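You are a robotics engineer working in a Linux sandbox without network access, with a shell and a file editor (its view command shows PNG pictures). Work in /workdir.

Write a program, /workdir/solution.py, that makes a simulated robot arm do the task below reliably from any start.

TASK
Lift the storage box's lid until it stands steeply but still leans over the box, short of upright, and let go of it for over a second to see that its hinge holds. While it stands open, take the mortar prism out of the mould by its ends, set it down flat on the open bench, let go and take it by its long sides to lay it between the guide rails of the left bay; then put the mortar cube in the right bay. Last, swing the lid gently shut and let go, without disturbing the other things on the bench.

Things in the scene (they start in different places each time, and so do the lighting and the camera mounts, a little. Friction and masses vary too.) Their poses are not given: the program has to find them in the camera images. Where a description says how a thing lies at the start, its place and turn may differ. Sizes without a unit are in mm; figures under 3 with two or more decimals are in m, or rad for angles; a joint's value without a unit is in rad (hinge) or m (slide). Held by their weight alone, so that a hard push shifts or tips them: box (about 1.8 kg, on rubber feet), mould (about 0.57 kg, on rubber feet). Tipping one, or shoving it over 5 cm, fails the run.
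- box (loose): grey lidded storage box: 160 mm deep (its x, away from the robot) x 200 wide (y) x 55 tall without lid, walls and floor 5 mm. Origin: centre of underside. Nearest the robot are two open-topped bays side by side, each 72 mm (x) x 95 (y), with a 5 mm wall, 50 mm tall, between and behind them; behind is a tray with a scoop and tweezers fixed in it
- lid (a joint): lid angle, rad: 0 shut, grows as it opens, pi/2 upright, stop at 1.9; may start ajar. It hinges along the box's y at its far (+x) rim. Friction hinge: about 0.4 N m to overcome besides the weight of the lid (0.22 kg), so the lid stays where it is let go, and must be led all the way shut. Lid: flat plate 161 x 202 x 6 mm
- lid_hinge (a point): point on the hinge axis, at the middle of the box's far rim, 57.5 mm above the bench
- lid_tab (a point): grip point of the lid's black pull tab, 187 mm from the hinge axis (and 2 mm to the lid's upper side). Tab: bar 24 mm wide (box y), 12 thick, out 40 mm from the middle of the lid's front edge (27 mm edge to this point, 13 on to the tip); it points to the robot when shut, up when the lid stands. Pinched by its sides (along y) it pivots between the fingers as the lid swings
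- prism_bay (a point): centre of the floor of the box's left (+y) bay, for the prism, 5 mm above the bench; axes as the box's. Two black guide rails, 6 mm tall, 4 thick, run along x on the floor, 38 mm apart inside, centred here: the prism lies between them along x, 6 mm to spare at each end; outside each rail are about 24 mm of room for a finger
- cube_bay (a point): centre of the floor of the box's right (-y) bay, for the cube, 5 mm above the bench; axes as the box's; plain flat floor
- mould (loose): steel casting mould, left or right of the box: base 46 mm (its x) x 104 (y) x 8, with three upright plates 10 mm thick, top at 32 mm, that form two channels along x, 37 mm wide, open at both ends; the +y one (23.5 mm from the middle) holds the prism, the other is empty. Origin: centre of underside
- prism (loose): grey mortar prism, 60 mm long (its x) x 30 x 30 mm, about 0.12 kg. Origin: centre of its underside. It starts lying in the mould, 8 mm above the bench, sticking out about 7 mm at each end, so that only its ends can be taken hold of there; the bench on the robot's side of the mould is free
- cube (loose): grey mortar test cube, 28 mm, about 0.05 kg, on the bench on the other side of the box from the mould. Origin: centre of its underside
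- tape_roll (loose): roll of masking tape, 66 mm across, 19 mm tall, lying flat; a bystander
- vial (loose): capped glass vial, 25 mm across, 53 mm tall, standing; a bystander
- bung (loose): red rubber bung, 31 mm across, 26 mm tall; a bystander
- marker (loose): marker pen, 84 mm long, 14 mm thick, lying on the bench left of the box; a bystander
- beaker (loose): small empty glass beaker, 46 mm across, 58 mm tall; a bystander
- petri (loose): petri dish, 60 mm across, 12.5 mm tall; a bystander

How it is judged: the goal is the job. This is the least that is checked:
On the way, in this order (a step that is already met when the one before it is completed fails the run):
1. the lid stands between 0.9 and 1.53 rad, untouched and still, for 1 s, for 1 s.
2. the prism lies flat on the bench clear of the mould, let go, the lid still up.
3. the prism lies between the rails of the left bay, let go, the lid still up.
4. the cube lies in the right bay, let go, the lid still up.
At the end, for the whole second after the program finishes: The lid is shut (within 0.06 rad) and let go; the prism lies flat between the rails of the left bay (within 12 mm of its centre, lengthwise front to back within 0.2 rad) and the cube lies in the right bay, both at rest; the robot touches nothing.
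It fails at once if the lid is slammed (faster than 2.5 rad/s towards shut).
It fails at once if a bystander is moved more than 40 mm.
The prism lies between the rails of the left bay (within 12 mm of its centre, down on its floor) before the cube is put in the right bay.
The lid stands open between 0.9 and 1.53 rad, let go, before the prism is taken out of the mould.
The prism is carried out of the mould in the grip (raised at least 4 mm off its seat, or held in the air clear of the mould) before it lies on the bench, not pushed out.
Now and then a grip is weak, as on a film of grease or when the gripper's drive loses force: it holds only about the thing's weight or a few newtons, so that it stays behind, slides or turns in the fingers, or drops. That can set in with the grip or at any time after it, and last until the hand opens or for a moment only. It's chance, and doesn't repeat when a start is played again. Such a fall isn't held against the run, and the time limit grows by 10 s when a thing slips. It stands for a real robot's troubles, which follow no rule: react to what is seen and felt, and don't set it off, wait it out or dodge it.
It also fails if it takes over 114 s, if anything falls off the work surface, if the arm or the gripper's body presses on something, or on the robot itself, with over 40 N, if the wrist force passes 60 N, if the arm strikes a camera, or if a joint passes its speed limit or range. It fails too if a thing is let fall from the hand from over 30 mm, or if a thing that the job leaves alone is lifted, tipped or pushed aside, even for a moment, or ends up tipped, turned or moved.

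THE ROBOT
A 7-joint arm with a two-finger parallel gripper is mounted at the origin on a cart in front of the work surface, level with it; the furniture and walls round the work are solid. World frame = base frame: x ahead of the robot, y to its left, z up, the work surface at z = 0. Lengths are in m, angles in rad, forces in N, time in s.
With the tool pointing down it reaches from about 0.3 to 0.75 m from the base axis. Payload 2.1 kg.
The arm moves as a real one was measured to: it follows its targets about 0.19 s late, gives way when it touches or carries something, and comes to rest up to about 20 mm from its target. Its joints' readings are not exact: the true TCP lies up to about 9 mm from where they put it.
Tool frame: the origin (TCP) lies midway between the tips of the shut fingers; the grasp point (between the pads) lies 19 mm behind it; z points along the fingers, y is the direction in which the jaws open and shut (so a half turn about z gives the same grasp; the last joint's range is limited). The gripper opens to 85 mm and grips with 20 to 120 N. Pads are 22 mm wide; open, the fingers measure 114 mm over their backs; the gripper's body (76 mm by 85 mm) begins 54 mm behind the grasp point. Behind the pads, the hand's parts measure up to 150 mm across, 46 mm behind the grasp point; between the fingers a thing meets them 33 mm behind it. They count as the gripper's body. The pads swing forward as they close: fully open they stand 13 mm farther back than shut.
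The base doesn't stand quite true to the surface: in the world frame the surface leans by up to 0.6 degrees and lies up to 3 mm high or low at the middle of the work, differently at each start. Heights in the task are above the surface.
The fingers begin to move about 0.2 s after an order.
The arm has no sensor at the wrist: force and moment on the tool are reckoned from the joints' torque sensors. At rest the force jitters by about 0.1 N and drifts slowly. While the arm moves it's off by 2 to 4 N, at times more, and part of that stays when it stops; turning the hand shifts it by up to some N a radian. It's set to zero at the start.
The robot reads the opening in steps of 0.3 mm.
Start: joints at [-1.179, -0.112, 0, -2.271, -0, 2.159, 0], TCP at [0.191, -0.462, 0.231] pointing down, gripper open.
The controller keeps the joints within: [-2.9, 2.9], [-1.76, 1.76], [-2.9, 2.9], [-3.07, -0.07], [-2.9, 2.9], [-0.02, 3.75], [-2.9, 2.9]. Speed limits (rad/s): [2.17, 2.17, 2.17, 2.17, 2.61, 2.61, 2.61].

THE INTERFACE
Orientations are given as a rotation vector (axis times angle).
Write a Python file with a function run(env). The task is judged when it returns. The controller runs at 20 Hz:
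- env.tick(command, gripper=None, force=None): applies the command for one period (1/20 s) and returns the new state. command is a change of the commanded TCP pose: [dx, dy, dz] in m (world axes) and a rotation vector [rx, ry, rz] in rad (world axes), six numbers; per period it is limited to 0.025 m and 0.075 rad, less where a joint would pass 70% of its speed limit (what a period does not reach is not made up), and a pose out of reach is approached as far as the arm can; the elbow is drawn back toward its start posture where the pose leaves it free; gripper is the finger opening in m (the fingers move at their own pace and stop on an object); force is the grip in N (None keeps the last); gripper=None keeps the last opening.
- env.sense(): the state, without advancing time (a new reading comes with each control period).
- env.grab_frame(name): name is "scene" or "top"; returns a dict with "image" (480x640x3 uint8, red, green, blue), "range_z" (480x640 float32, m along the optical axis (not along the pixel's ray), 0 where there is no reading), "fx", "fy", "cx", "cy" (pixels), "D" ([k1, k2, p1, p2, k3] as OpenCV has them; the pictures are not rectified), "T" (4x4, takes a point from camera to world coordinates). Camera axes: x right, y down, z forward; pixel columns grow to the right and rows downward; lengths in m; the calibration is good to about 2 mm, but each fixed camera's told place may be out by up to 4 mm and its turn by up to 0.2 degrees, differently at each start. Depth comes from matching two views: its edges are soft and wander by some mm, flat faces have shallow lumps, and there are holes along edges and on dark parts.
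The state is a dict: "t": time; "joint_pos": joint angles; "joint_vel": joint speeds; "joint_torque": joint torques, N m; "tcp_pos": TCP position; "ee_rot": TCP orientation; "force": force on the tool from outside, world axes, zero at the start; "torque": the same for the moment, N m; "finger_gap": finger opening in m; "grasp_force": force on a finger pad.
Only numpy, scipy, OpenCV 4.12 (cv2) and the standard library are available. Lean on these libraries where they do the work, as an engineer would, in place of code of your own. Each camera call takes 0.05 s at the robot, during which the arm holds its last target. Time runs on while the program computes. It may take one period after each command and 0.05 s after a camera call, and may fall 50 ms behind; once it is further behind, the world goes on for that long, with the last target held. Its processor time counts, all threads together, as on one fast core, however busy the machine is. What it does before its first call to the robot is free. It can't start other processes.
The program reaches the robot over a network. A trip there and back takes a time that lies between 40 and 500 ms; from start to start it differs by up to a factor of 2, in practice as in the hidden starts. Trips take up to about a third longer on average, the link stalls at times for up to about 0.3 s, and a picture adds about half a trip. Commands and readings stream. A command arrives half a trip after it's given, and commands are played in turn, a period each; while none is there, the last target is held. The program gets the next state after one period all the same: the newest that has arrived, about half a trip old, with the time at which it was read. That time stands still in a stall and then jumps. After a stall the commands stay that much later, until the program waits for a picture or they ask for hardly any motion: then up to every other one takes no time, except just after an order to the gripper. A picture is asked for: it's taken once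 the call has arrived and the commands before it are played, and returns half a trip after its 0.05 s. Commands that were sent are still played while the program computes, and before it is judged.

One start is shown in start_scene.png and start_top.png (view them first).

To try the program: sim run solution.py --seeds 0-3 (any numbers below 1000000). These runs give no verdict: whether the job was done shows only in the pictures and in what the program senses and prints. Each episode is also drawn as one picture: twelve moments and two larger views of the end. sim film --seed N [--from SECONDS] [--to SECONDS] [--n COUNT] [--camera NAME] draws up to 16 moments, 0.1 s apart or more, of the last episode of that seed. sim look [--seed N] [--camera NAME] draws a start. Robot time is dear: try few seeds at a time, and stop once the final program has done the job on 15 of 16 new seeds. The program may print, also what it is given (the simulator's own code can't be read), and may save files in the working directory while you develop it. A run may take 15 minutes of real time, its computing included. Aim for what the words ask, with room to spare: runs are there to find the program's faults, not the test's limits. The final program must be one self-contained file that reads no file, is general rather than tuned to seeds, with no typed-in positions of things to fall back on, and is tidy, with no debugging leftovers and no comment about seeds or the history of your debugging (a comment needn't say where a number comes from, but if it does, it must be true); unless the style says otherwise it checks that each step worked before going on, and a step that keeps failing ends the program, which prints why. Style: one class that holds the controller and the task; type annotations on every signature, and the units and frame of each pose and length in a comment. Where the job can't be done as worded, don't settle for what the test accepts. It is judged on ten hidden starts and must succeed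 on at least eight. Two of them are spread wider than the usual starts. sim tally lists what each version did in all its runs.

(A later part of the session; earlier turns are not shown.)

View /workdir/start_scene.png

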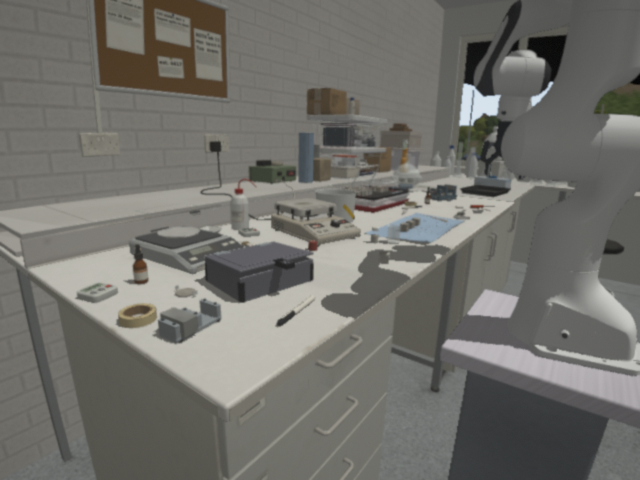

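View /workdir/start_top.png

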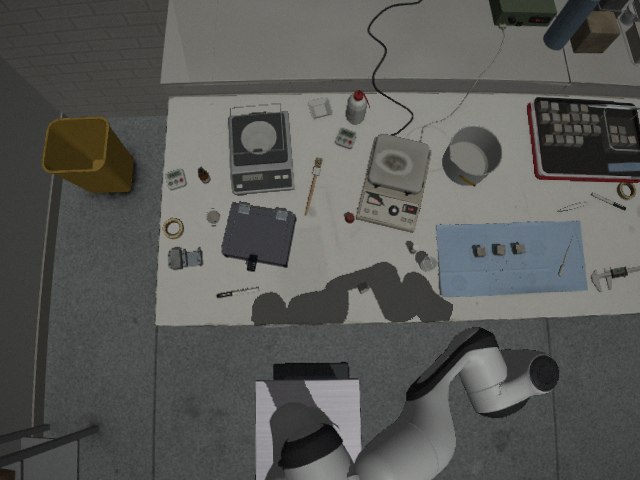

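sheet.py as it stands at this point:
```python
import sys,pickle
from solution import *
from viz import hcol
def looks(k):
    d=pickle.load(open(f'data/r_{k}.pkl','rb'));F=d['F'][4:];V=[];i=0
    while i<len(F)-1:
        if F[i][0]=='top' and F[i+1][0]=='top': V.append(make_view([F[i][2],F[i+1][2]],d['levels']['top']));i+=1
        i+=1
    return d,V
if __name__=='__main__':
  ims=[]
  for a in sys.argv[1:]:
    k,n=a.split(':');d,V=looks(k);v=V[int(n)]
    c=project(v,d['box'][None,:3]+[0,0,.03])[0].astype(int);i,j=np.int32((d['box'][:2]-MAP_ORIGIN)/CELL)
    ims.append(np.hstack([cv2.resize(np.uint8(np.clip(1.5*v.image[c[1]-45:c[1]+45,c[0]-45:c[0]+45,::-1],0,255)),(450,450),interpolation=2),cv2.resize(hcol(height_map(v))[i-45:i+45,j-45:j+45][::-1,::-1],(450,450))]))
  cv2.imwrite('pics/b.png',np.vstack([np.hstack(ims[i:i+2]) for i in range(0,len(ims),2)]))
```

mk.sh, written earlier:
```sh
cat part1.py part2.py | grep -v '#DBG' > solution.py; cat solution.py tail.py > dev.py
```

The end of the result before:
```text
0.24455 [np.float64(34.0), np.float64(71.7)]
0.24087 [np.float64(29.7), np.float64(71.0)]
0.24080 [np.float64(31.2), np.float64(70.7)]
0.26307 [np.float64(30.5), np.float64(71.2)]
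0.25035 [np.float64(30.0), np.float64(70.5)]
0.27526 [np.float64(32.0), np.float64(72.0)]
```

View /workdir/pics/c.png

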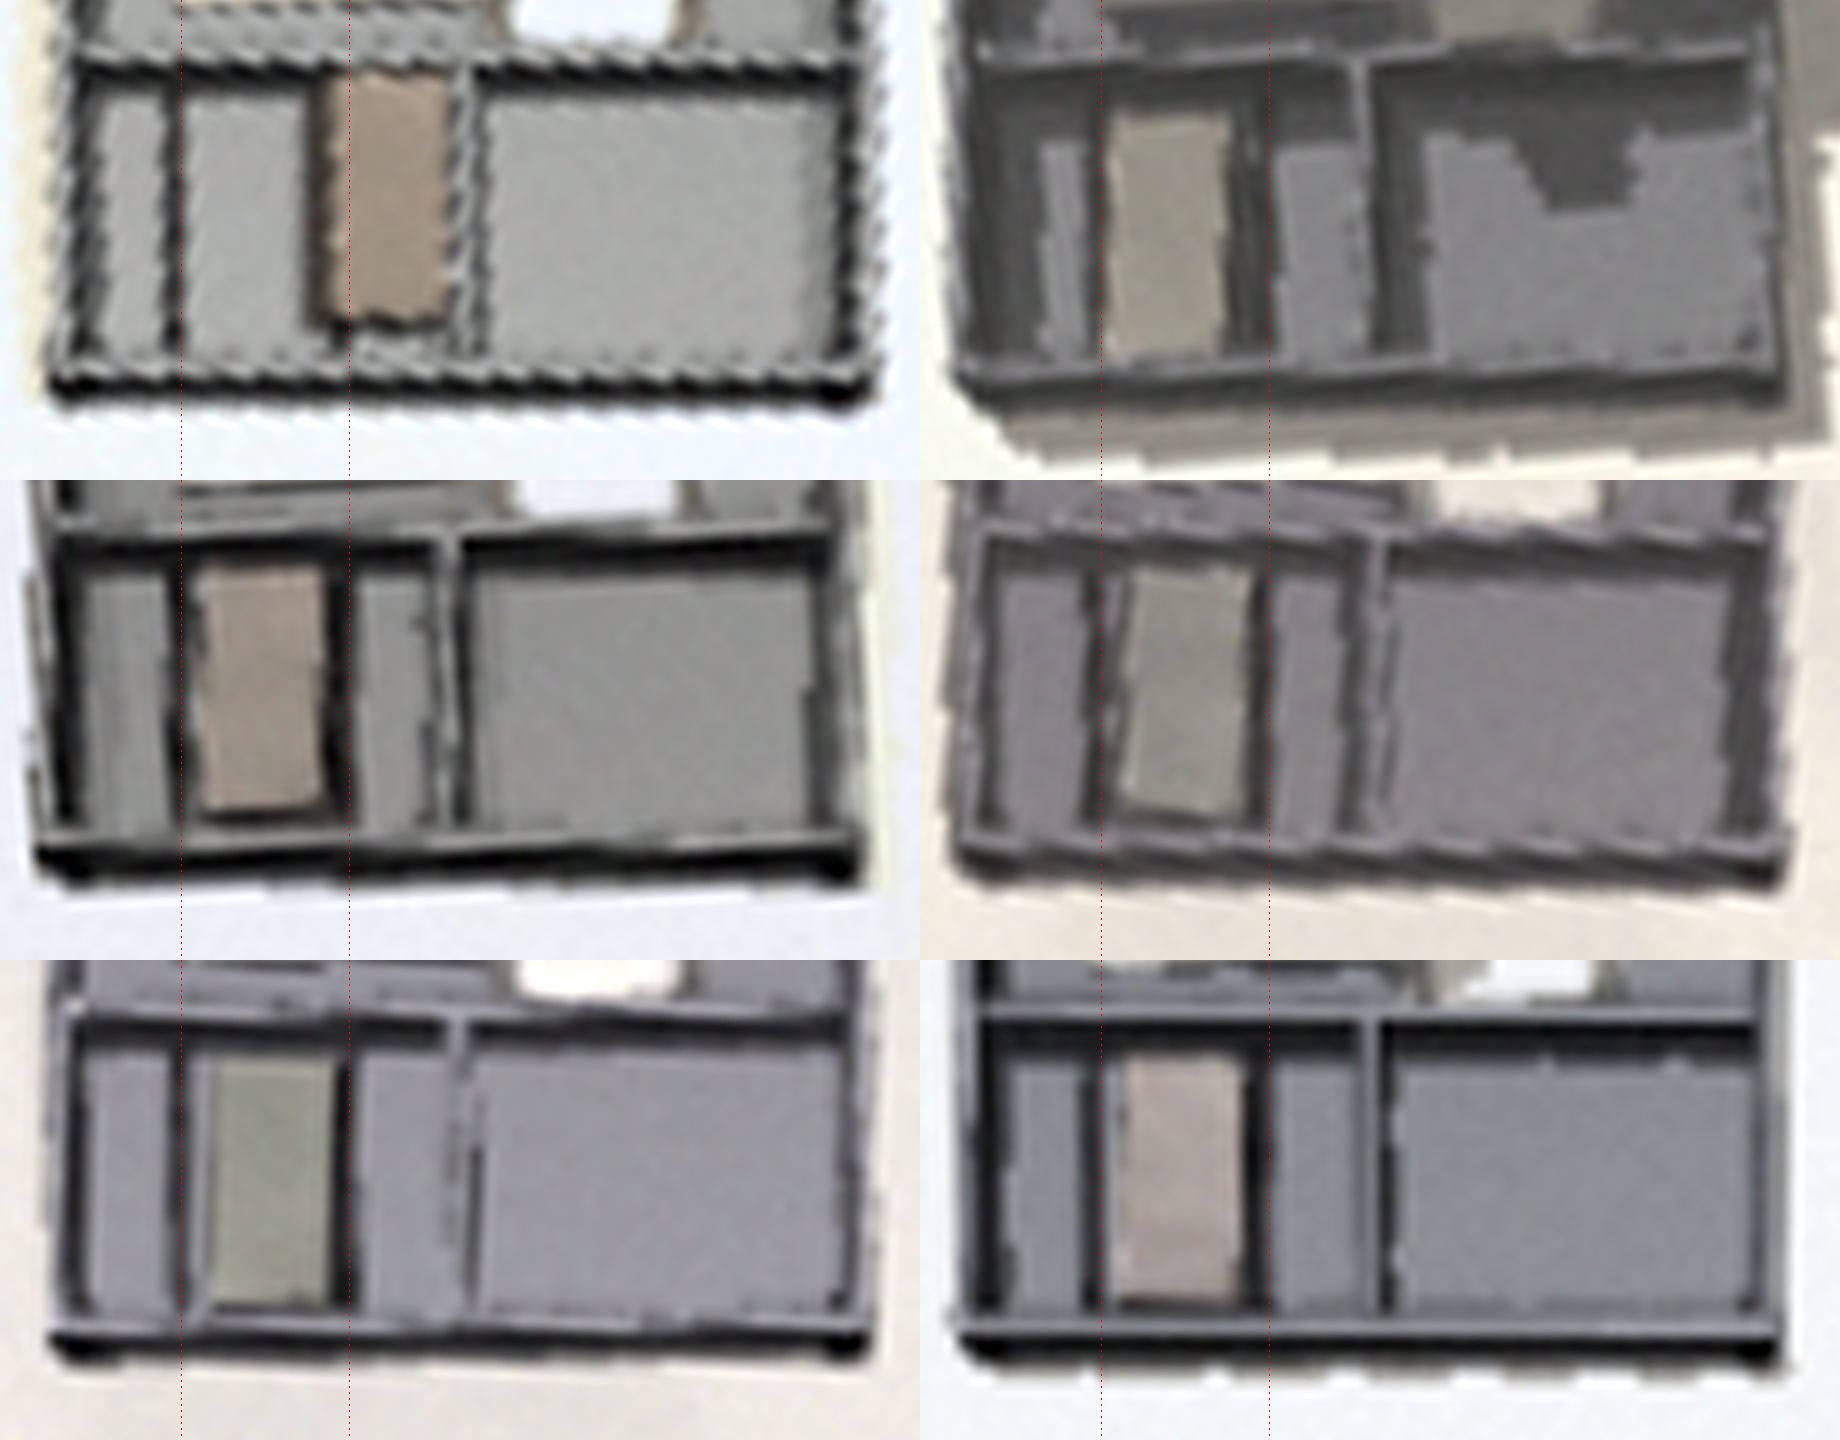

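```bash
cd /workdir; python - <<'E'
from sheet import *
ims=[]
for k in ('0.24087','0.24080','0.27698'):
  d,V=looks(k);b=d['box'];v0=make_view([f[2] for f in d['F'][:3]],d['levels']['top']);row=[]
  for v in (v0,V[-1]):
    X,Y=np.meshgrid(np.arange(.11,-.14,-.0005),np.arange(.125,-.125,-.0005),indexing='ij')
    px=project(v,from_frame(b,np.c_[X.ravel(),Y.ravel(),np.full(X.size,.055)])).reshape(*X.shape,2)
    im=np.uint8(np.clip(1.5*cv2.remap(v.image,np.float32(px),None,2)[...,::-1],0,255)).copy()
    for y in (-.1,0,.1): im[::4,int((.125-y)/.0005)]=(0,0,255)
    for x in (-.092,-.08,0,.08): im[int((.11-x)/.0005),::4]=(0,0,255)
    row.append(im)
  ims.append(np.vstack(row))
cv2.imwrite('pics/c.png',np.hstack(ims))
E
```

View /workdir/pics/c.png

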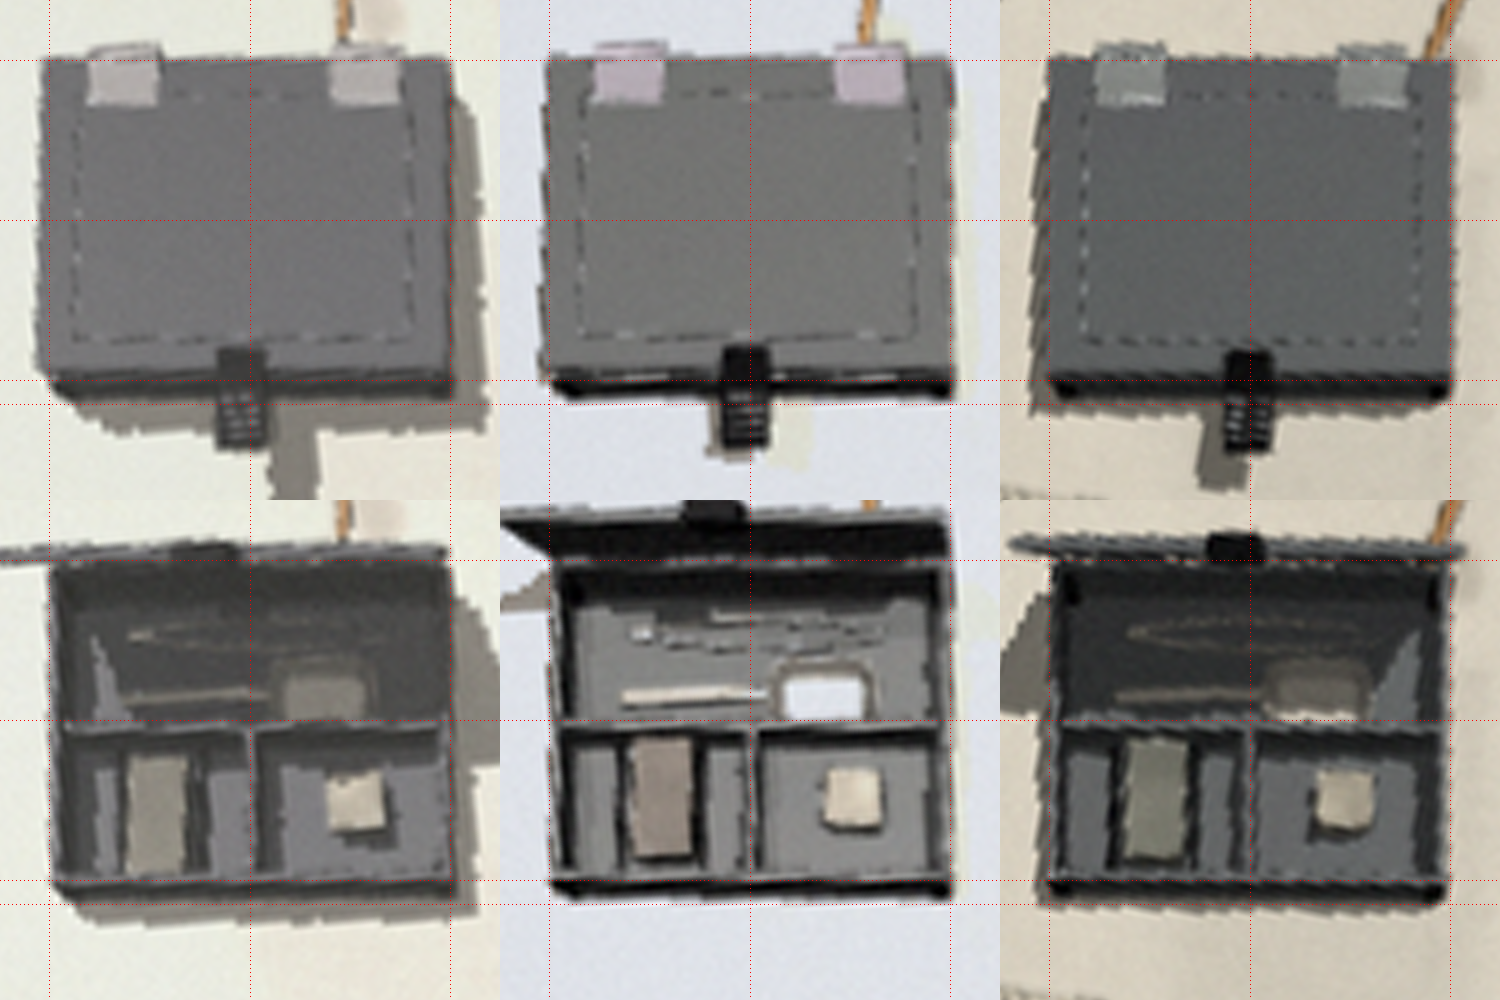

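```bash
cd /workdir; sed -i 's/0\.04875/0.050/' part1.py; sh mk.sh; md5sum solution.py; sim run solution.py --seeds 200-203 | tee f1.txt; sim film --seed 200 --camera top --from 0 --to 68 --n 2; sim look --seed 200 --camera top; ls -t pics | head -3; python -c "
import cv2,glob,os
for f in sorted(glob.glob('pics/*'),key=os.path.getmtime)[-3:]: print(f,cv2.imread(f).shape)"
```

```text
04683f0cbf098bc4531c9c96dff6d39f  solution.py
seed 200: ran (77.6 s, 2.12 s of it while the program computed)
  peaks (forces smoothed over 0.04 s; joint_speed as a share of its limit): {'wrist_N': 20.49, 'joint_speed': 0.65}
  printed:
     18.6 s: the lid is let go and stays at 1.37 rad
     31.3 s: the prism lies on the bench
     47.8 s: the prism lies between the rails
     63.9 s: the cube lies in the right bay
     75.9 s: the lid is let go and stays at 0.00 rad
seed 201: ran (84.38 s, 1.97 s of it while the program computed)
  peaks (forces smoothed over 0.04 s; joint_speed as a share of its limit): {'wrist_N': 23.38, 'joint_speed': 0.56}
  printed:
     21.3 s: the lid is let go and stays at 1.34 rad
     34.9 s: the prism lies on the bench
     51.5 s: the prism lies between the rails
     68.8 s: the cube lies in the right bay
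     82.5 s: the lid is let go and stays at 0.00 rad
seed 202: ran (76.61 s, 2.01 s of it while the program computed)
  peaks (forces smoothed over 0.04 s; joint_speed as a share of its limit): {'wrist_N': 18.76, 'joint_speed': 0.58}
  printed:
     18.9 s: the lid is let go and stays at 1.32 rad
     31.4 s: the prism lies on the bench
     47.1 s: the prism lies between the rails
     62.1 s: the cube lies in the right bay
     74.9 s: the lid is let go and stays at 0.00 rad
seed 203: ran (81.58 s, 2.05 s of it while the program computed)
  peaks (forces smoothed over 0.04 s; joint_speed as a share of its limit): {'wrist_N': 16.74, 'joint_speed': 0.56}
  printed:
     20.2 s: the lid is let go and stays at 1.36 rad
     33.5 s: the prism lies on the bench
     49.4 s: the prism lies between the rails
     66.2 s: the cube lies in the right bay
     79.7 s: the lid is let go and stays at 0.00 rad
seed 200 drawn, picture: /workdir/pics/film_35_200.png
seed 201 drawn, picture: /workdir/pics/film_35_201.png
seed 202 drawn, picture: /workdir/pics/film_35_202.png
seed 203 drawn, picture: /workdir/pics/film_35_203.png
4 run
picture: /workdir/pics/part_1_200.png
picture: /workdir/pics/look_1.png
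look_1.png
part_1_200.png
film_35_203.png
pics/film_35_203.png (1125, 1200, 3)
pics/part_1_200.png (450, 1200, 3)
pics/look_1.png (480, 640, 3)
```

```bash
cd /workdir; cat > chk.py <<'E'
import sys,re,subprocess,cv2,numpy as np
txt=open(sys.argv[1]).read();rows=[]
for m in re.finditer(r'seed (\d+): \w+.*?(?=\nseed )',txt,re.S):
    s=m[1];c=re.search(r'([\d.]+) s: the cube lies',m[0]);t=float(c[1])+1.1 if c else 70
    p=subprocess.run(f'sim film --seed {s} --camera top --from 0 --to {t} --n 2',shell=True,capture_output=True,text=True).stdout.split()[-1]
    im=cv2.imread(p);a,b=im[:,:600],im[:,600:];e=cv2.imread(re.search(rf'seed {s} drawn, picture: (\S+)',txt)[1])[675:]
    cr=lambda x:cv2.resize(x[150:330,125:435],None,fx=1.8,fy=1.8,interpolation=2)
    rows.append(np.hstack([cr(a),cr(b),cr(cv2.convertScaleAbs(cv2.absdiff(a,b),alpha=4)),cv2.resize(e[190:325,740:905],(396,324),interpolation=2)]))
    cv2.putText(rows[-1],s,(5,25),0,.8,(0,0,255),2)
cv2.imwrite('pics/c.png',np.vstack(rows))
E
python chk.py f1.txt
```

View /workdir/pics/c.png

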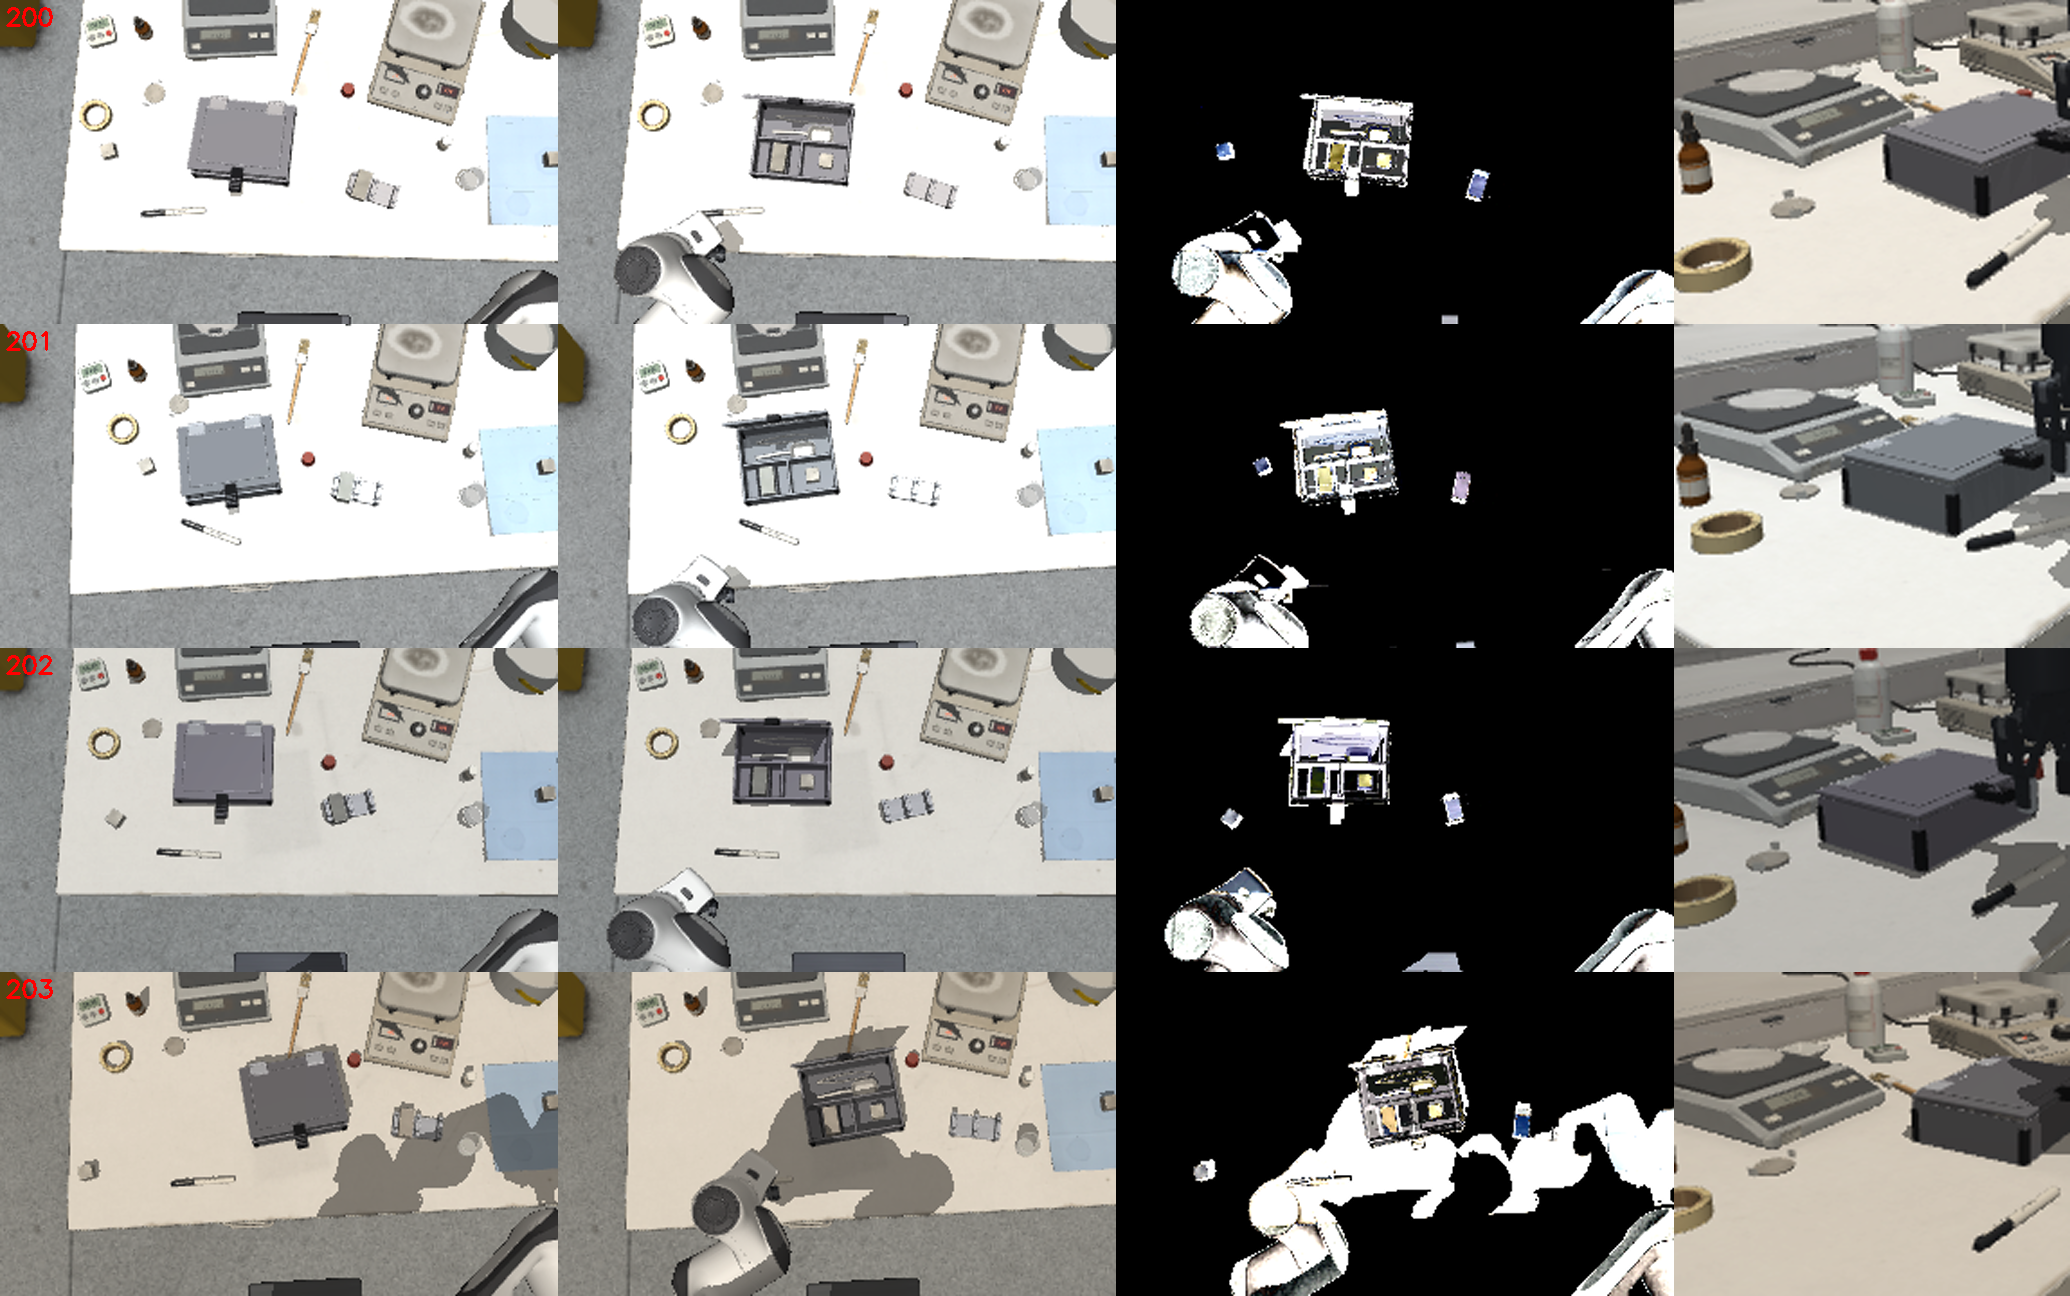

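```bash
cd /workdir; sim run solution.py --seeds 204-209 | tee f2.txt; python chk.py f2.txt
```

View /workdir/pics/c.png

```text
seed 204: ran (77.42 s, 1.97 s of it while the program computed)
  peaks (forces smoothed over 0.04 s; joint_speed as a share of its limit): {'wrist_N': 18.73, 'joint_speed': 0.58}
  printed:
     19.7 s: the lid is let go and stays at 1.32 rad
     31.8 s: the prism lies on the bench
     47.1 s: the prism lies between the rails
     62.7 s: the cube lies in the right bay
     75.7 s: the lid is let go and stays at 0.00 rad
seed 205: ran (83.68 s, 2.0 s of it while the program computed)
  peaks (forces smoothed over 0.04 s; joint_speed as a share of its limit): {'wrist_N': 21.38, 'joint_speed': 0.54}
  printed:
     20.5 s: the lid is let go and stays at 1.33 rad
     34.3 s: the prism lies on the bench
     50.9 s: the prism lies between the rails
     68.4 s: the cube lies in the right bay
     81.8 s: the lid is let go and stays at 0.00 rad
seed 206: ran (75.26 s, 1.83 s of it while the program computed)
  peaks (forces smoothed over 0.04 s; joint_speed as a share of its limit): {'wrist_N': 16.0, 'joint_speed': 0.58}
  printed:
     18.7 s: the lid is let go and stays at 1.33 rad
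     30.1 s: the prism lies on the bench
     45.6 s: the prism lies between the rails
     60.8 s: the cube lies in the right bay
     73.6 s: the lid is let go and stays at 0.00 rad
seed 207: ran (78.51 s, 1.97 s of it while the program computed)
  peaks (forces smoothed over 0.04 s; joint_speed as a share of its limit): {'wrist_N': 18.81, 'joint_speed': 0.56}
  printed:
     19.4 s: the lid is let go and stays at 1.35 rad
     31.8 s: the prism lies on the bench
     48.5 s: the prism lies between the rails
     64.7 s: the cube lies in the right bay
     76.8 s: the lid is let go and stays at 0.01 rad
seed 208: ran (78.47 s, 2.09 s of it while the program computed)
  peaks (forces smoothed over 0.04 s; joint_speed as a share of its limit): {'wrist_N': 19.07, 'joint_speed': 0.65}
  printed:
     19.9 s: the lid is let go and stays at 1.36 rad
     32.7 s: the prism lies on the bench
     48.6 s: the prism lies between the rails
     64.5 s: the cube lies in the right bay
     76.7 s: the lid is let go and stays at 0.01 rad
seed 209: ran (78.39 s, 1.87 s of it while the program computed)
  peaks (forces smoothed over 0.04 s; joint_speed as a share of its limit): {'wrist_N': 23.82, 'joint_speed': 0.57}
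  printed:
     20.4 s: the lid is let go and stays at 1.35 rad
     32.8 s: the prism lies on the bench
     48.8 s: the prism lies between the rails
     63.8 s: the cube lies in the right bay
     76.6 s: the lid is let go and stays at 0.00 rad
seed 204 drawn, picture: /workdir/pics/film_41_204.png
seed 205 drawn, picture: /workdir/pics/film_41_205.png
seed 206 drawn, picture: /workdir/pics/film_41_206.png
seed 207 drawn, picture: /workdir/pics/film_41_207.png
seed 208 drawn, picture: /workdir/pics/film_41_208.png
seed 209 drawn, picture: /workdir/pics/film_41_209.png
6 run
```

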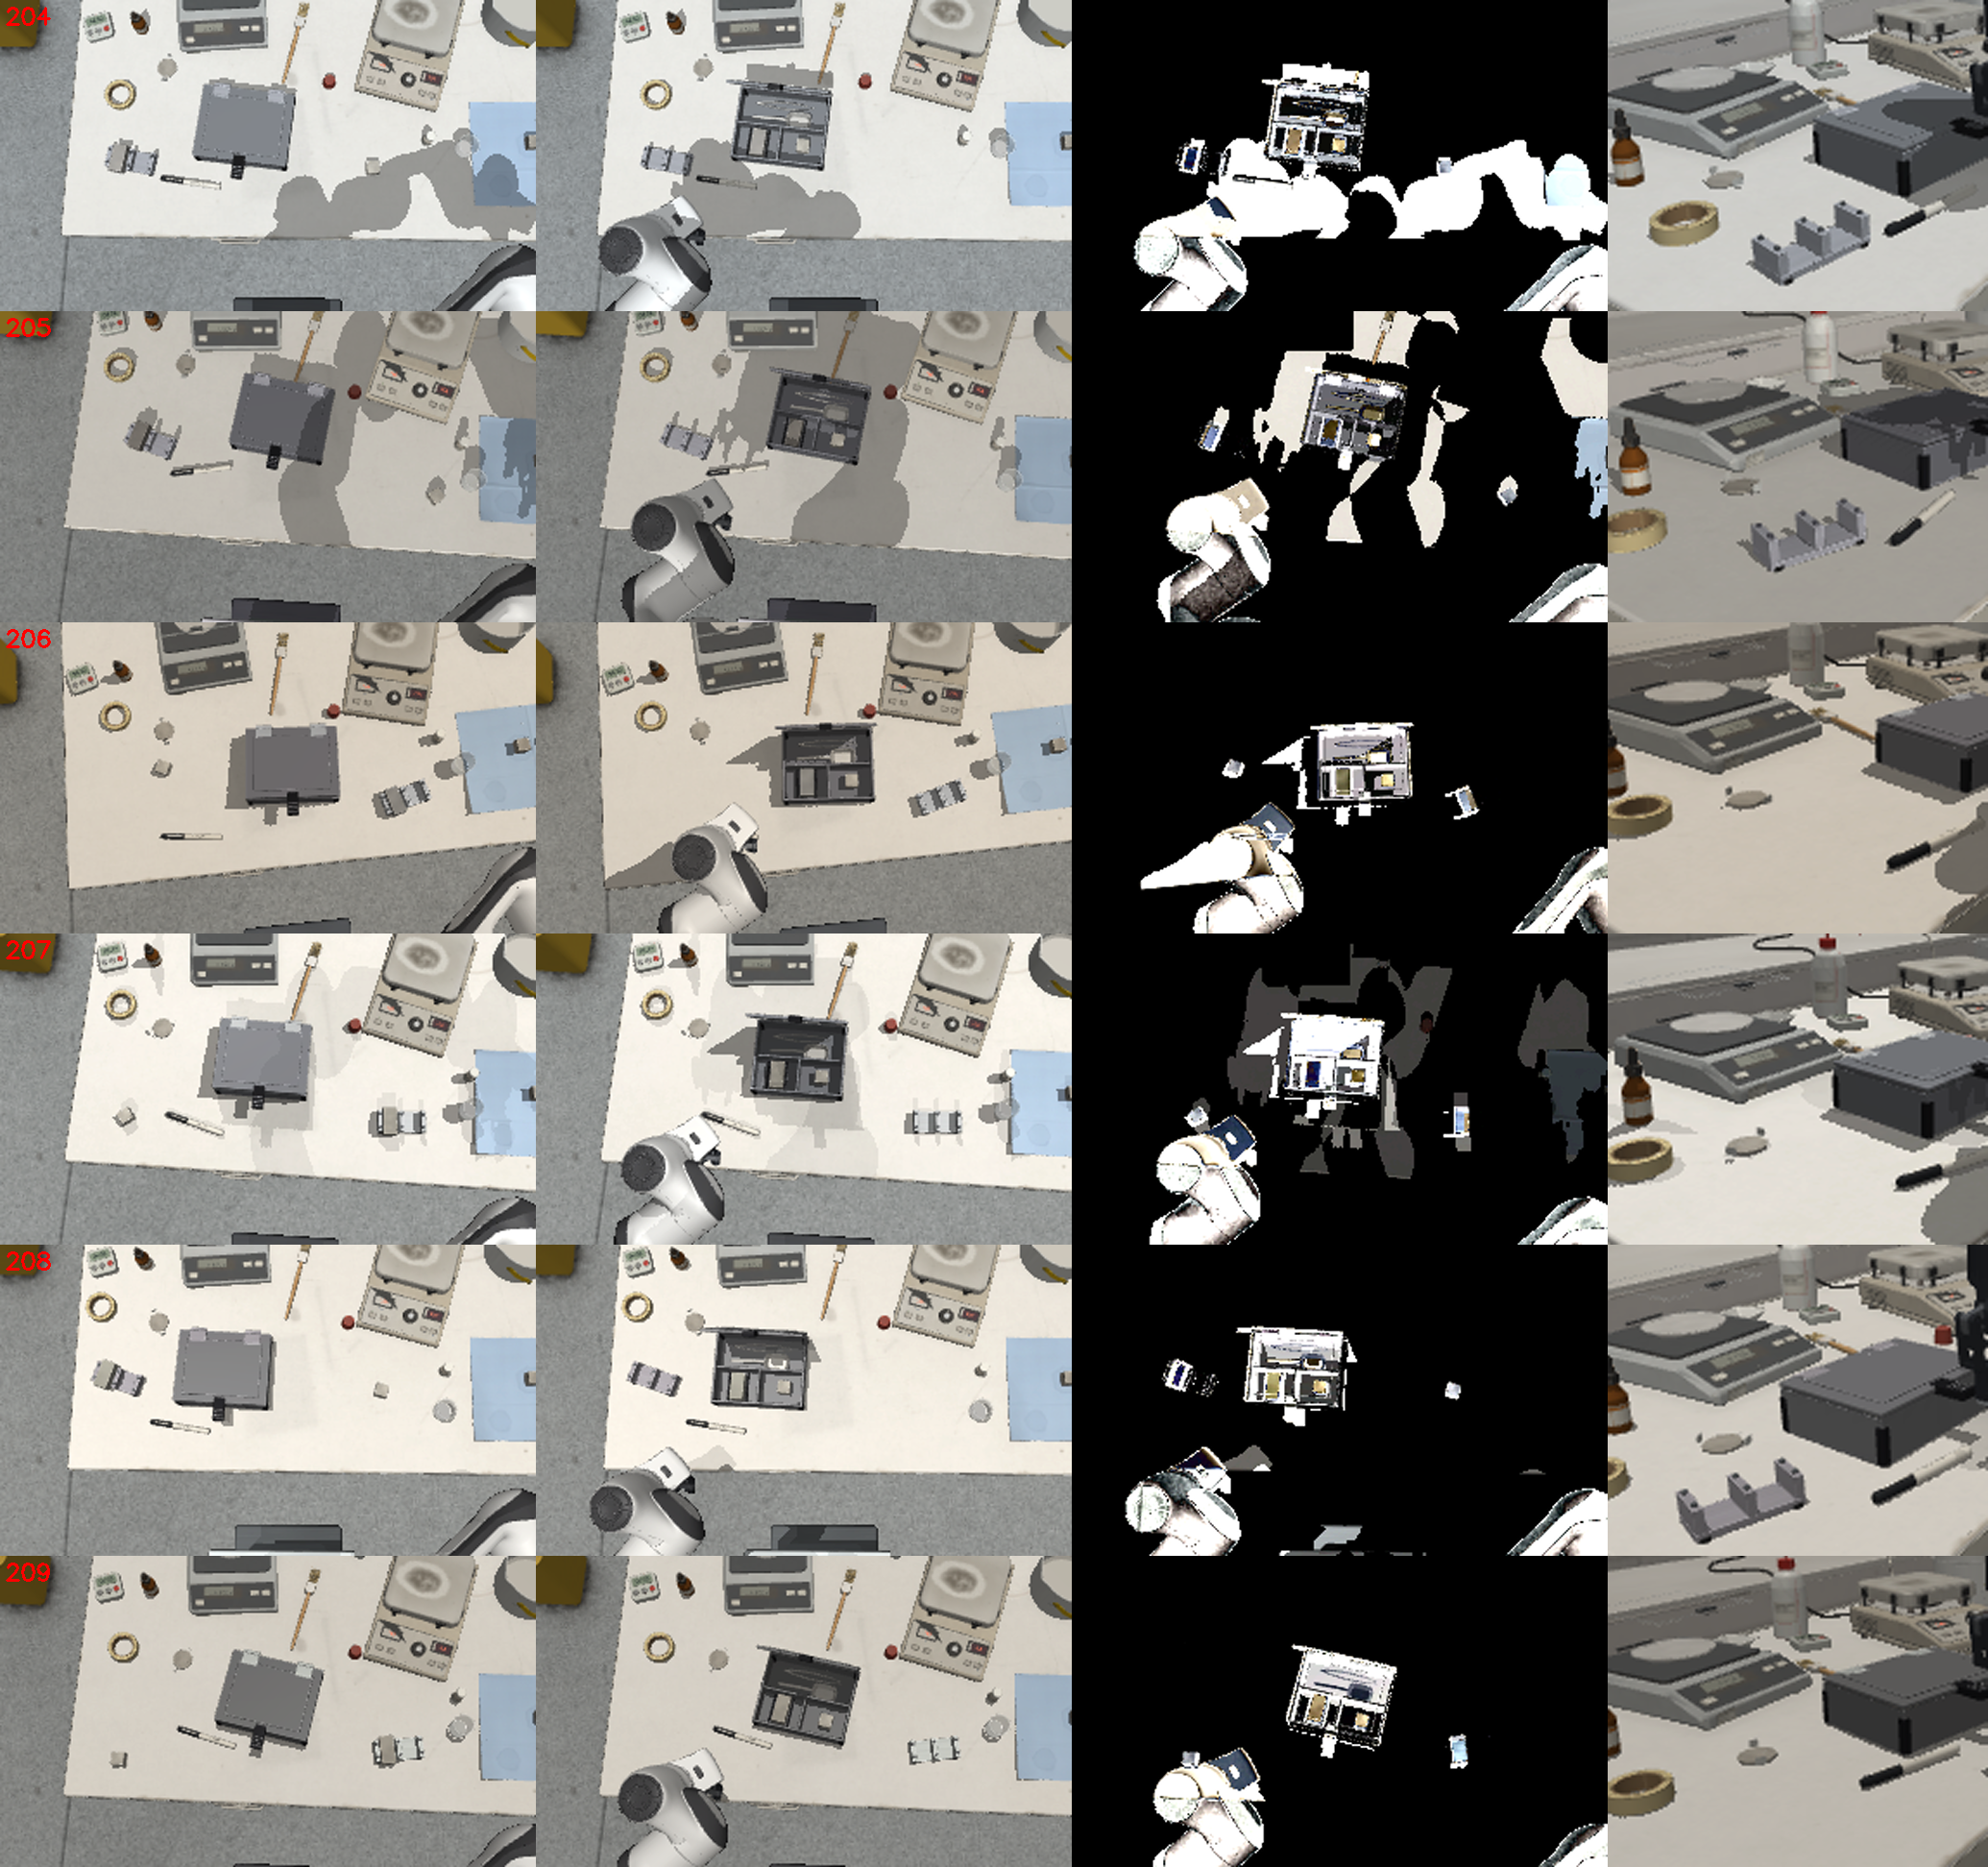

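```bash
cd /workdir; sim run solution.py --seeds 210-215 | tee f3.txt; python chk.py f3.txt
```

View /workdir/pics/c.png

```text
seed 210: ran (92.62 s, 2.05 s of it while the program computed)
  peaks (forces smoothed over 0.04 s; joint_speed as a share of its limit): {'wrist_N': 14.68, 'joint_speed': 0.58}
  printed:
     20.3 s: the lid is let go and stays at 1.34 rad
     33.2 s: the prism lies on the bench
     39.6 s: the prism has slipped from the fingers
     55.5 s: the load has landed 8 mm too high
     61.5 s: the prism lies between the rails
     78.0 s: the cube lies in the right bay
     90.7 s: the lid is let go and stays at 0.00 rad
seed 211: ran (78.78 s, 1.76 s of it while the program computed)
  peaks (forces smoothed over 0.04 s; joint_speed as a share of its limit): {'wrist_N': 20.73, 'joint_speed': 0.52}
  printed:
     20.0 s: the lid is let go and stays at 1.35 rad
     32.3 s: the prism lies on the bench
     48.2 s: the prism lies between the rails
     64.8 s: the cube lies in the right bay
     77.1 s: the lid is let go and stays at 0.01 rad
seed 212: ran (93.62 s, 2.21 s of it while the program computed)
  peaks (forces smoothed over 0.04 s; joint_speed as a share of its limit): {'wrist_N': 17.86, 'joint_speed': 0.56}
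  printed:
     18.9 s: the lid is let go and stays at 1.35 rad
     26.4 s: the prism has slipped from the fingers
     40.4 s: the prism lies on the bench
     46.2 s: the prism has slipped from the fingers
     63.8 s: the prism lies between the rails
     79.2 s: the cube lies in the right bay
     91.9 s: the lid is let go and stays at 0.01 rad
seed 213: ran (80.06 s, 1.9 s of it while the program computed)
  peaks (forces smoothed over 0.04 s; joint_speed as a share of its limit): {'wrist_N': 21.85, 'joint_speed': 0.54}
  printed:
     19.8 s: the lid is let go and stays at 1.33 rad
     32.8 s: the prism lies on the bench
     49.7 s: the prism lies between the rails
     64.3 s: the cube lies in the right bay
     78.2 s: the lid is let go and stays at 0.00 rad
seed 214: ran (77.86 s, 1.77 s of it while the program computed)
  peaks (forces smoothed over 0.04 s; joint_speed as a share of its limit): {'wrist_N': 19.32, 'joint_speed': 0.53}
  printed:
     18.6 s: the lid is let go and stays at 1.34 rad
     31.7 s: the prism lies on the bench
     48.0 s: the prism lies between the rails
     63.9 s: the cube lies in the right bay
     76.2 s: the lid is let go and stays at 0.00 rad
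seed 215: ran (86.83 s, 2.0 s of it while the program computed)
  peaks (forces smoothed over 0.04 s; joint_speed as a share of its limit): {'wrist_N': 15.5, 'joint_speed': 0.54}
  printed:
     19.6 s: the lid is let go and stays at 1.35 rad
     31.8 s: the prism lies on the bench
     47.7 s: the prism lies between the rails
     55.0 s: the grip has failed
     72.7 s: the cube lies in the right bay
     84.9 s: the lid is let go and stays at 0.02 rad
seed 210 drawn, picture: /workdir/pics/film_47_210.png
seed 211 drawn, picture: /workdir/pics/film_47_211.png
seed 212 drawn, picture: /workdir/pics/film_47_212.png
seed 213 drawn, picture: /workdir/pics/film_47_213.png
seed 214 drawn, picture: /workdir/pics/film_47_214.png
seed 215 drawn, picture: /workdir/pics/film_47_215.png
6 run
```

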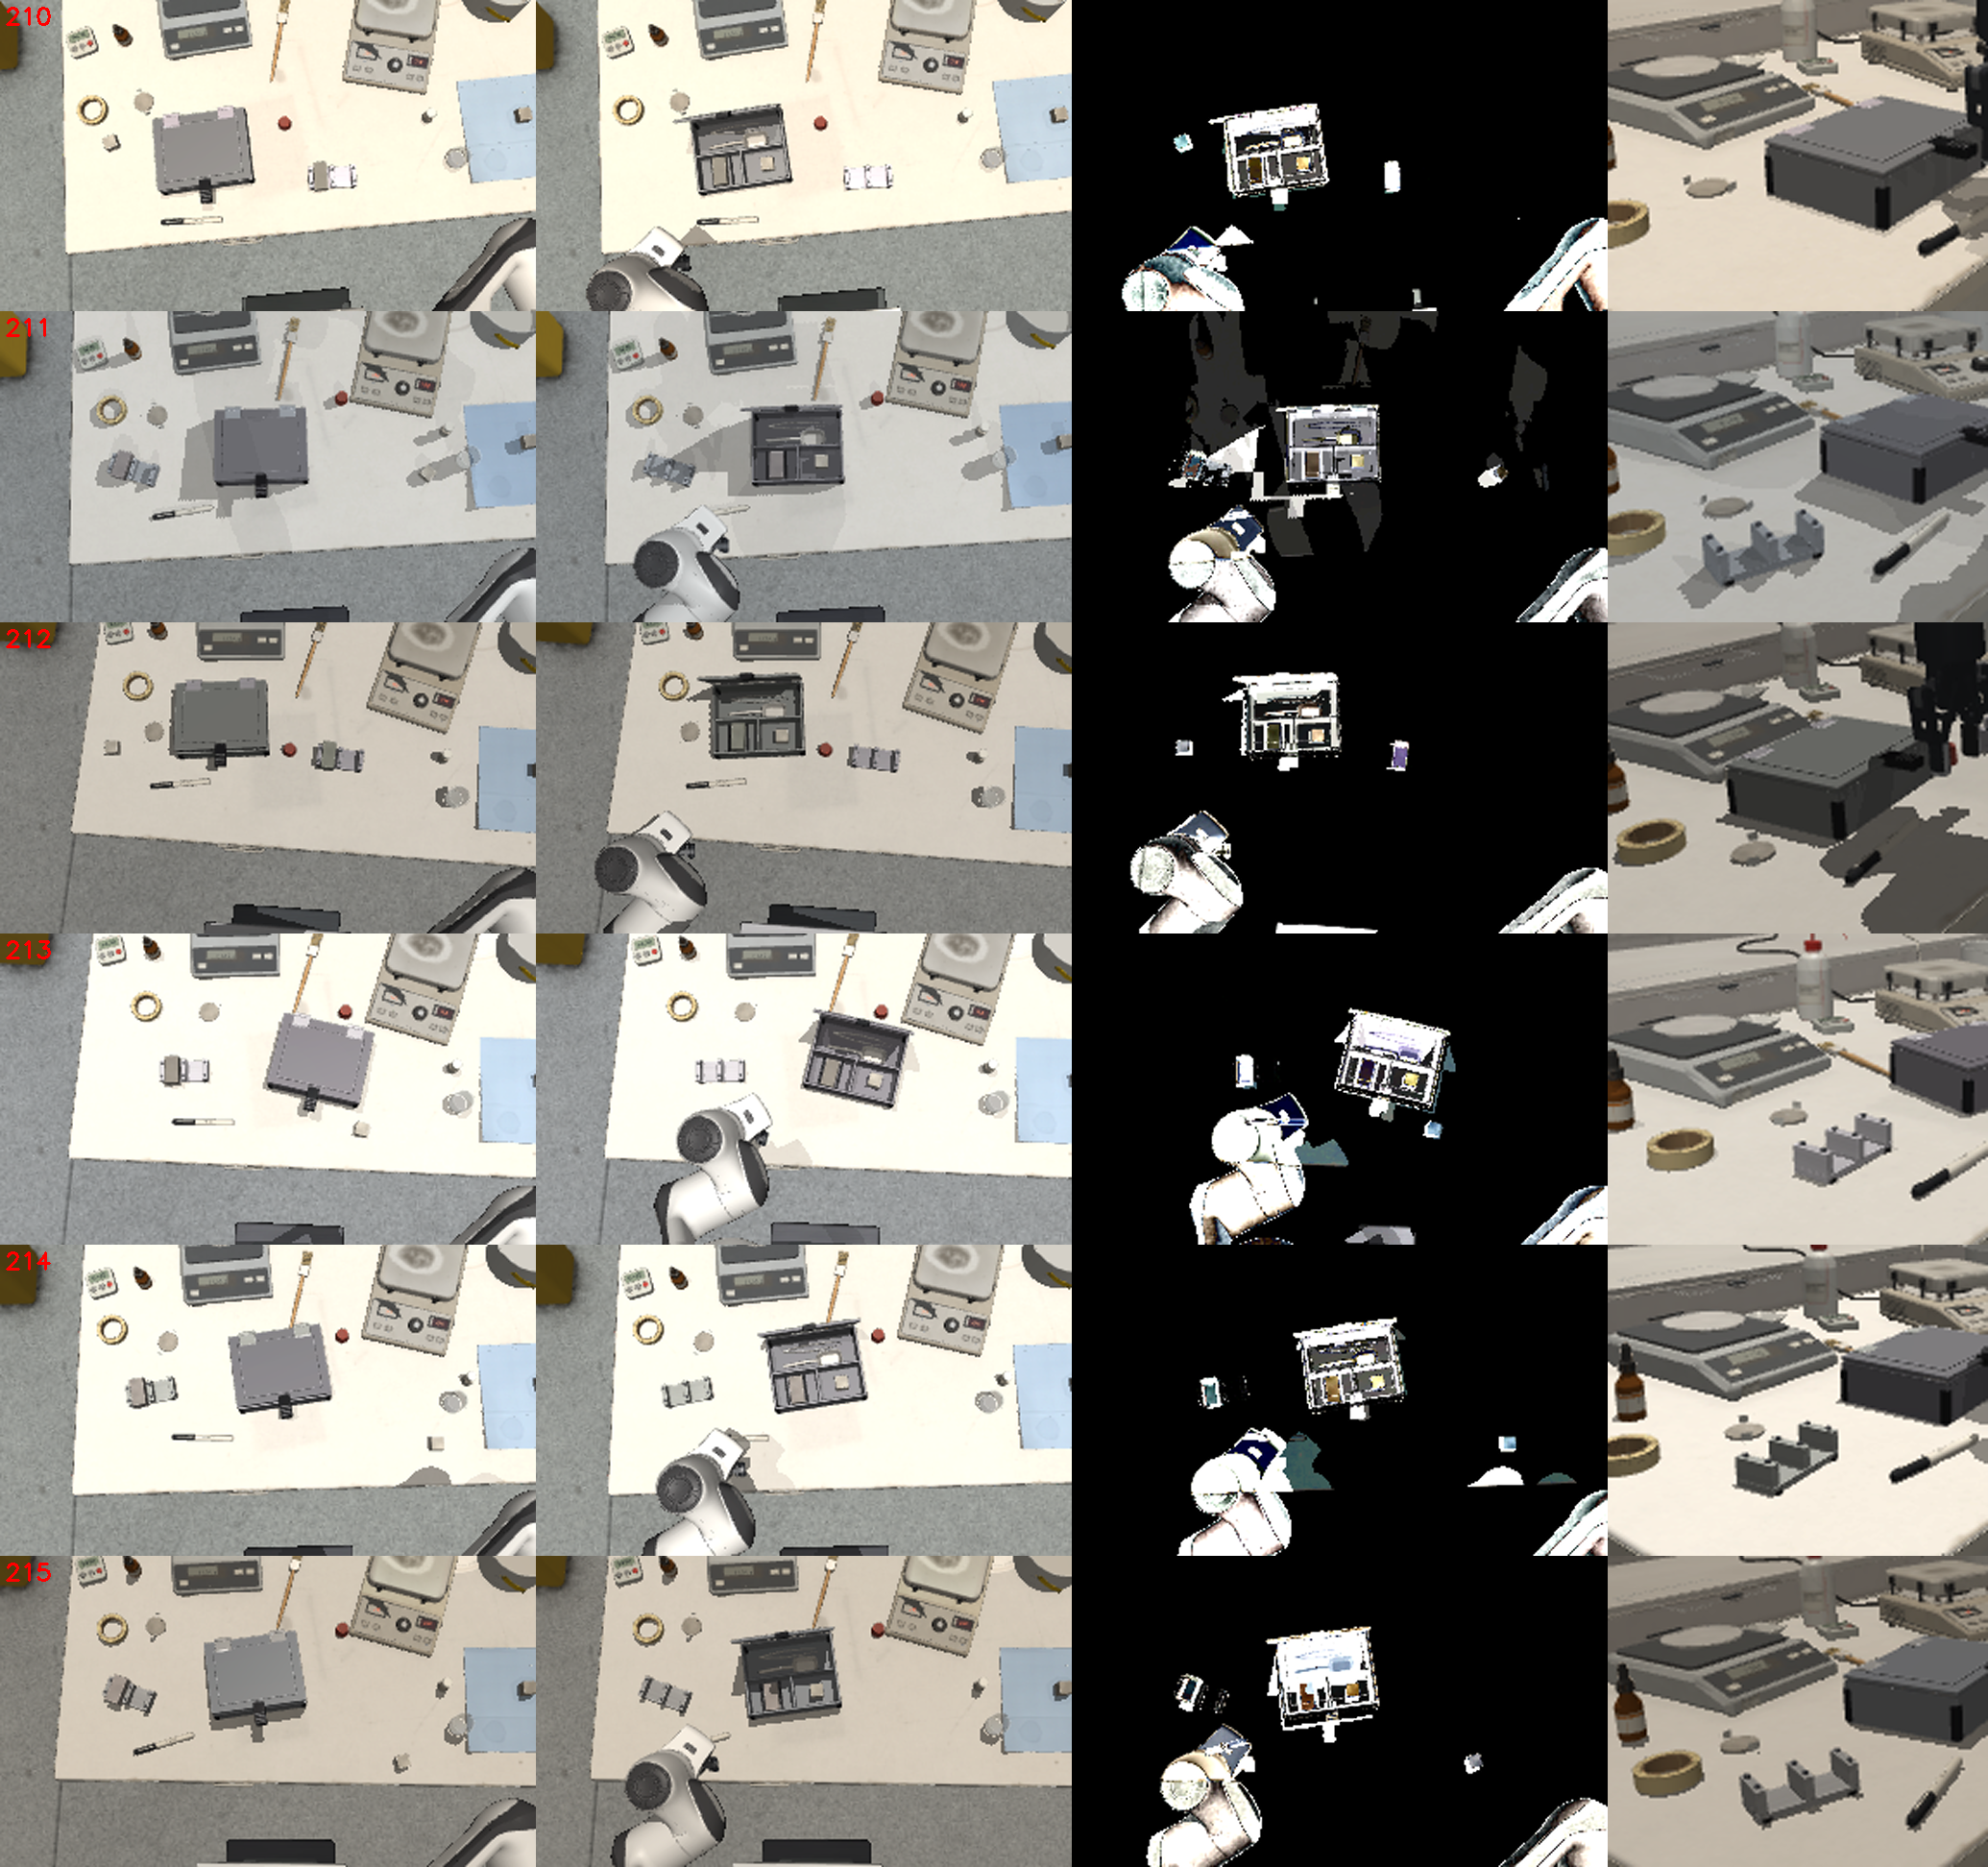

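```bash
cd /workdir; md5sum solution.py; grep -niE 'seed|DBG|open\(|pickle|print' solution.py; python - <<'E'
import ast,re
s=open('solution.py').read();t=ast.parse(s)
F=[n for n in ast.walk(t) if isinstance(n,ast.FunctionDef)]
print('classes',[n.name for n in ast.walk(t) if isinstance(n,ast.ClassDef)])
print('unannotated',[f.name for f in F if f.returns is None or any(a.annotation is None and a.arg!='self' for a in f.args.args)])
print('unused',[n for n in [f.name for f in F]+re.findall(r'^([A-Z_]+) =',s,re.M) if len(re.findall(rf'\b{n}\b',s))<2])
E
sim tally | tail -25; mkdir -p dev; for f in *.py *.txt mk.sh data; do [ $f = solution.py ] || mv $f dev/; done; rm -rf __pycache__; ls
```

```text
04683f0cbf098bc4531c9c96dff6d39f  solution.py
139:def footprint(pose: Array, size: Array, margin: float, grid: Array = MAP_XY) -> Array:
240:        mask = np.float32(footprint(pose, 2 * extent, 0.0, grid))
344:    beside = footprint(box, np.array([0.5, 1.0]), 0.0) & ~footprint(box, BOX, 0.03)
395:    stands_out = np.mean(extra[footprint(pose, size, -0.005)] > 0.01) > 0.5
769:        clutter = (clutter + 0.3 * self.detail) * ~footprint(thing, size, 0.01)
770:        fingers = footprint(np.r_[thing[:3], yaw], np.array([0.024, width + 0.06]), 0.0)
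878:        extra[footprint(hinge, BOX + [0, 0.12, 0], 0.0)] = 0
886:        underside = np.nanmedian(self.heights[footprint(pose, size, -0.008)]) - size[2]
996:        print(f"{self.readings[-1]['t']:5.1f} s: {news}")
1012:        modelled = (footprint(self.box, BOX + [0.06, 0, 0], 0.015)
1013:                    | footprint(self.cube, CUBE, 0.012)
1014:                    | footprint(self.mould, np.array([PRISM[0], 0.104]), 0.012))
1039:        print(f"Stopped: {reason}")
classes ['BoxPacker']
unannotated []
unused ['__init__']
version 1, cap.py: 2 runs, on seeds 0-1; peak wrist force 0 N, highest fall 0 mm, largest shift of a thing to be left alone 0 mm
version 2, cap.py: 10 runs, on seeds 2-11; peak wrist force 0 N, highest fall 0 mm, largest shift of a thing to be left alone 0 mm
version 3, exp1.py: 1 runs, on seeds 0; peak wrist force 13 N, highest fall 0 mm, largest shift of a thing to be left alone 0 mm
version 4, dev.py: 1 runs, on seeds 0; peak wrist force 23 N, highest fall 0 mm, largest shift of a thing to be left alone 0 mm
version 5, dev.py: 6 runs, on seeds 1-6; peak wrist force 33 N, highest fall 0 mm, largest shift of a thing to be left alone 0 mm
version 6, drop.py: 3 runs, on seeds 7-8,10; peak wrist force 20 N, highest fall 70 mm, largest shift of a thing to be left alone 0 mm
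version 7, drop.py: 2 runs, on seeds 8,10; peak wrist force 37 N, highest fall 21 mm, largest shift of a thing to be left alone 0 mm
version 8, drop.py: 1 runs, on seeds 8; peak wrist force 16 N, highest fall 21 mm, largest shift of a thing to be left alone 0 mm
version 9, dev.py: 4 runs, on seeds 100-103; peak wrist force 26 N, highest fall 0 mm, largest shift of a thing to be left alone 9 mm
version 10, dev.py: 1 runs, on seeds 100; peak wrist force 19 N, highest fall 0 mm, largest shift of a thing to be left alone 0 mm
version 11, solution.py as it stands: 16 runs, on seeds 200-215; peak wrist force 24 N, highest fall 0 mm, largest shift of a thing to be left alone 0 mm
dev
pics
solution.py
start_scene.png
start_top.png
```

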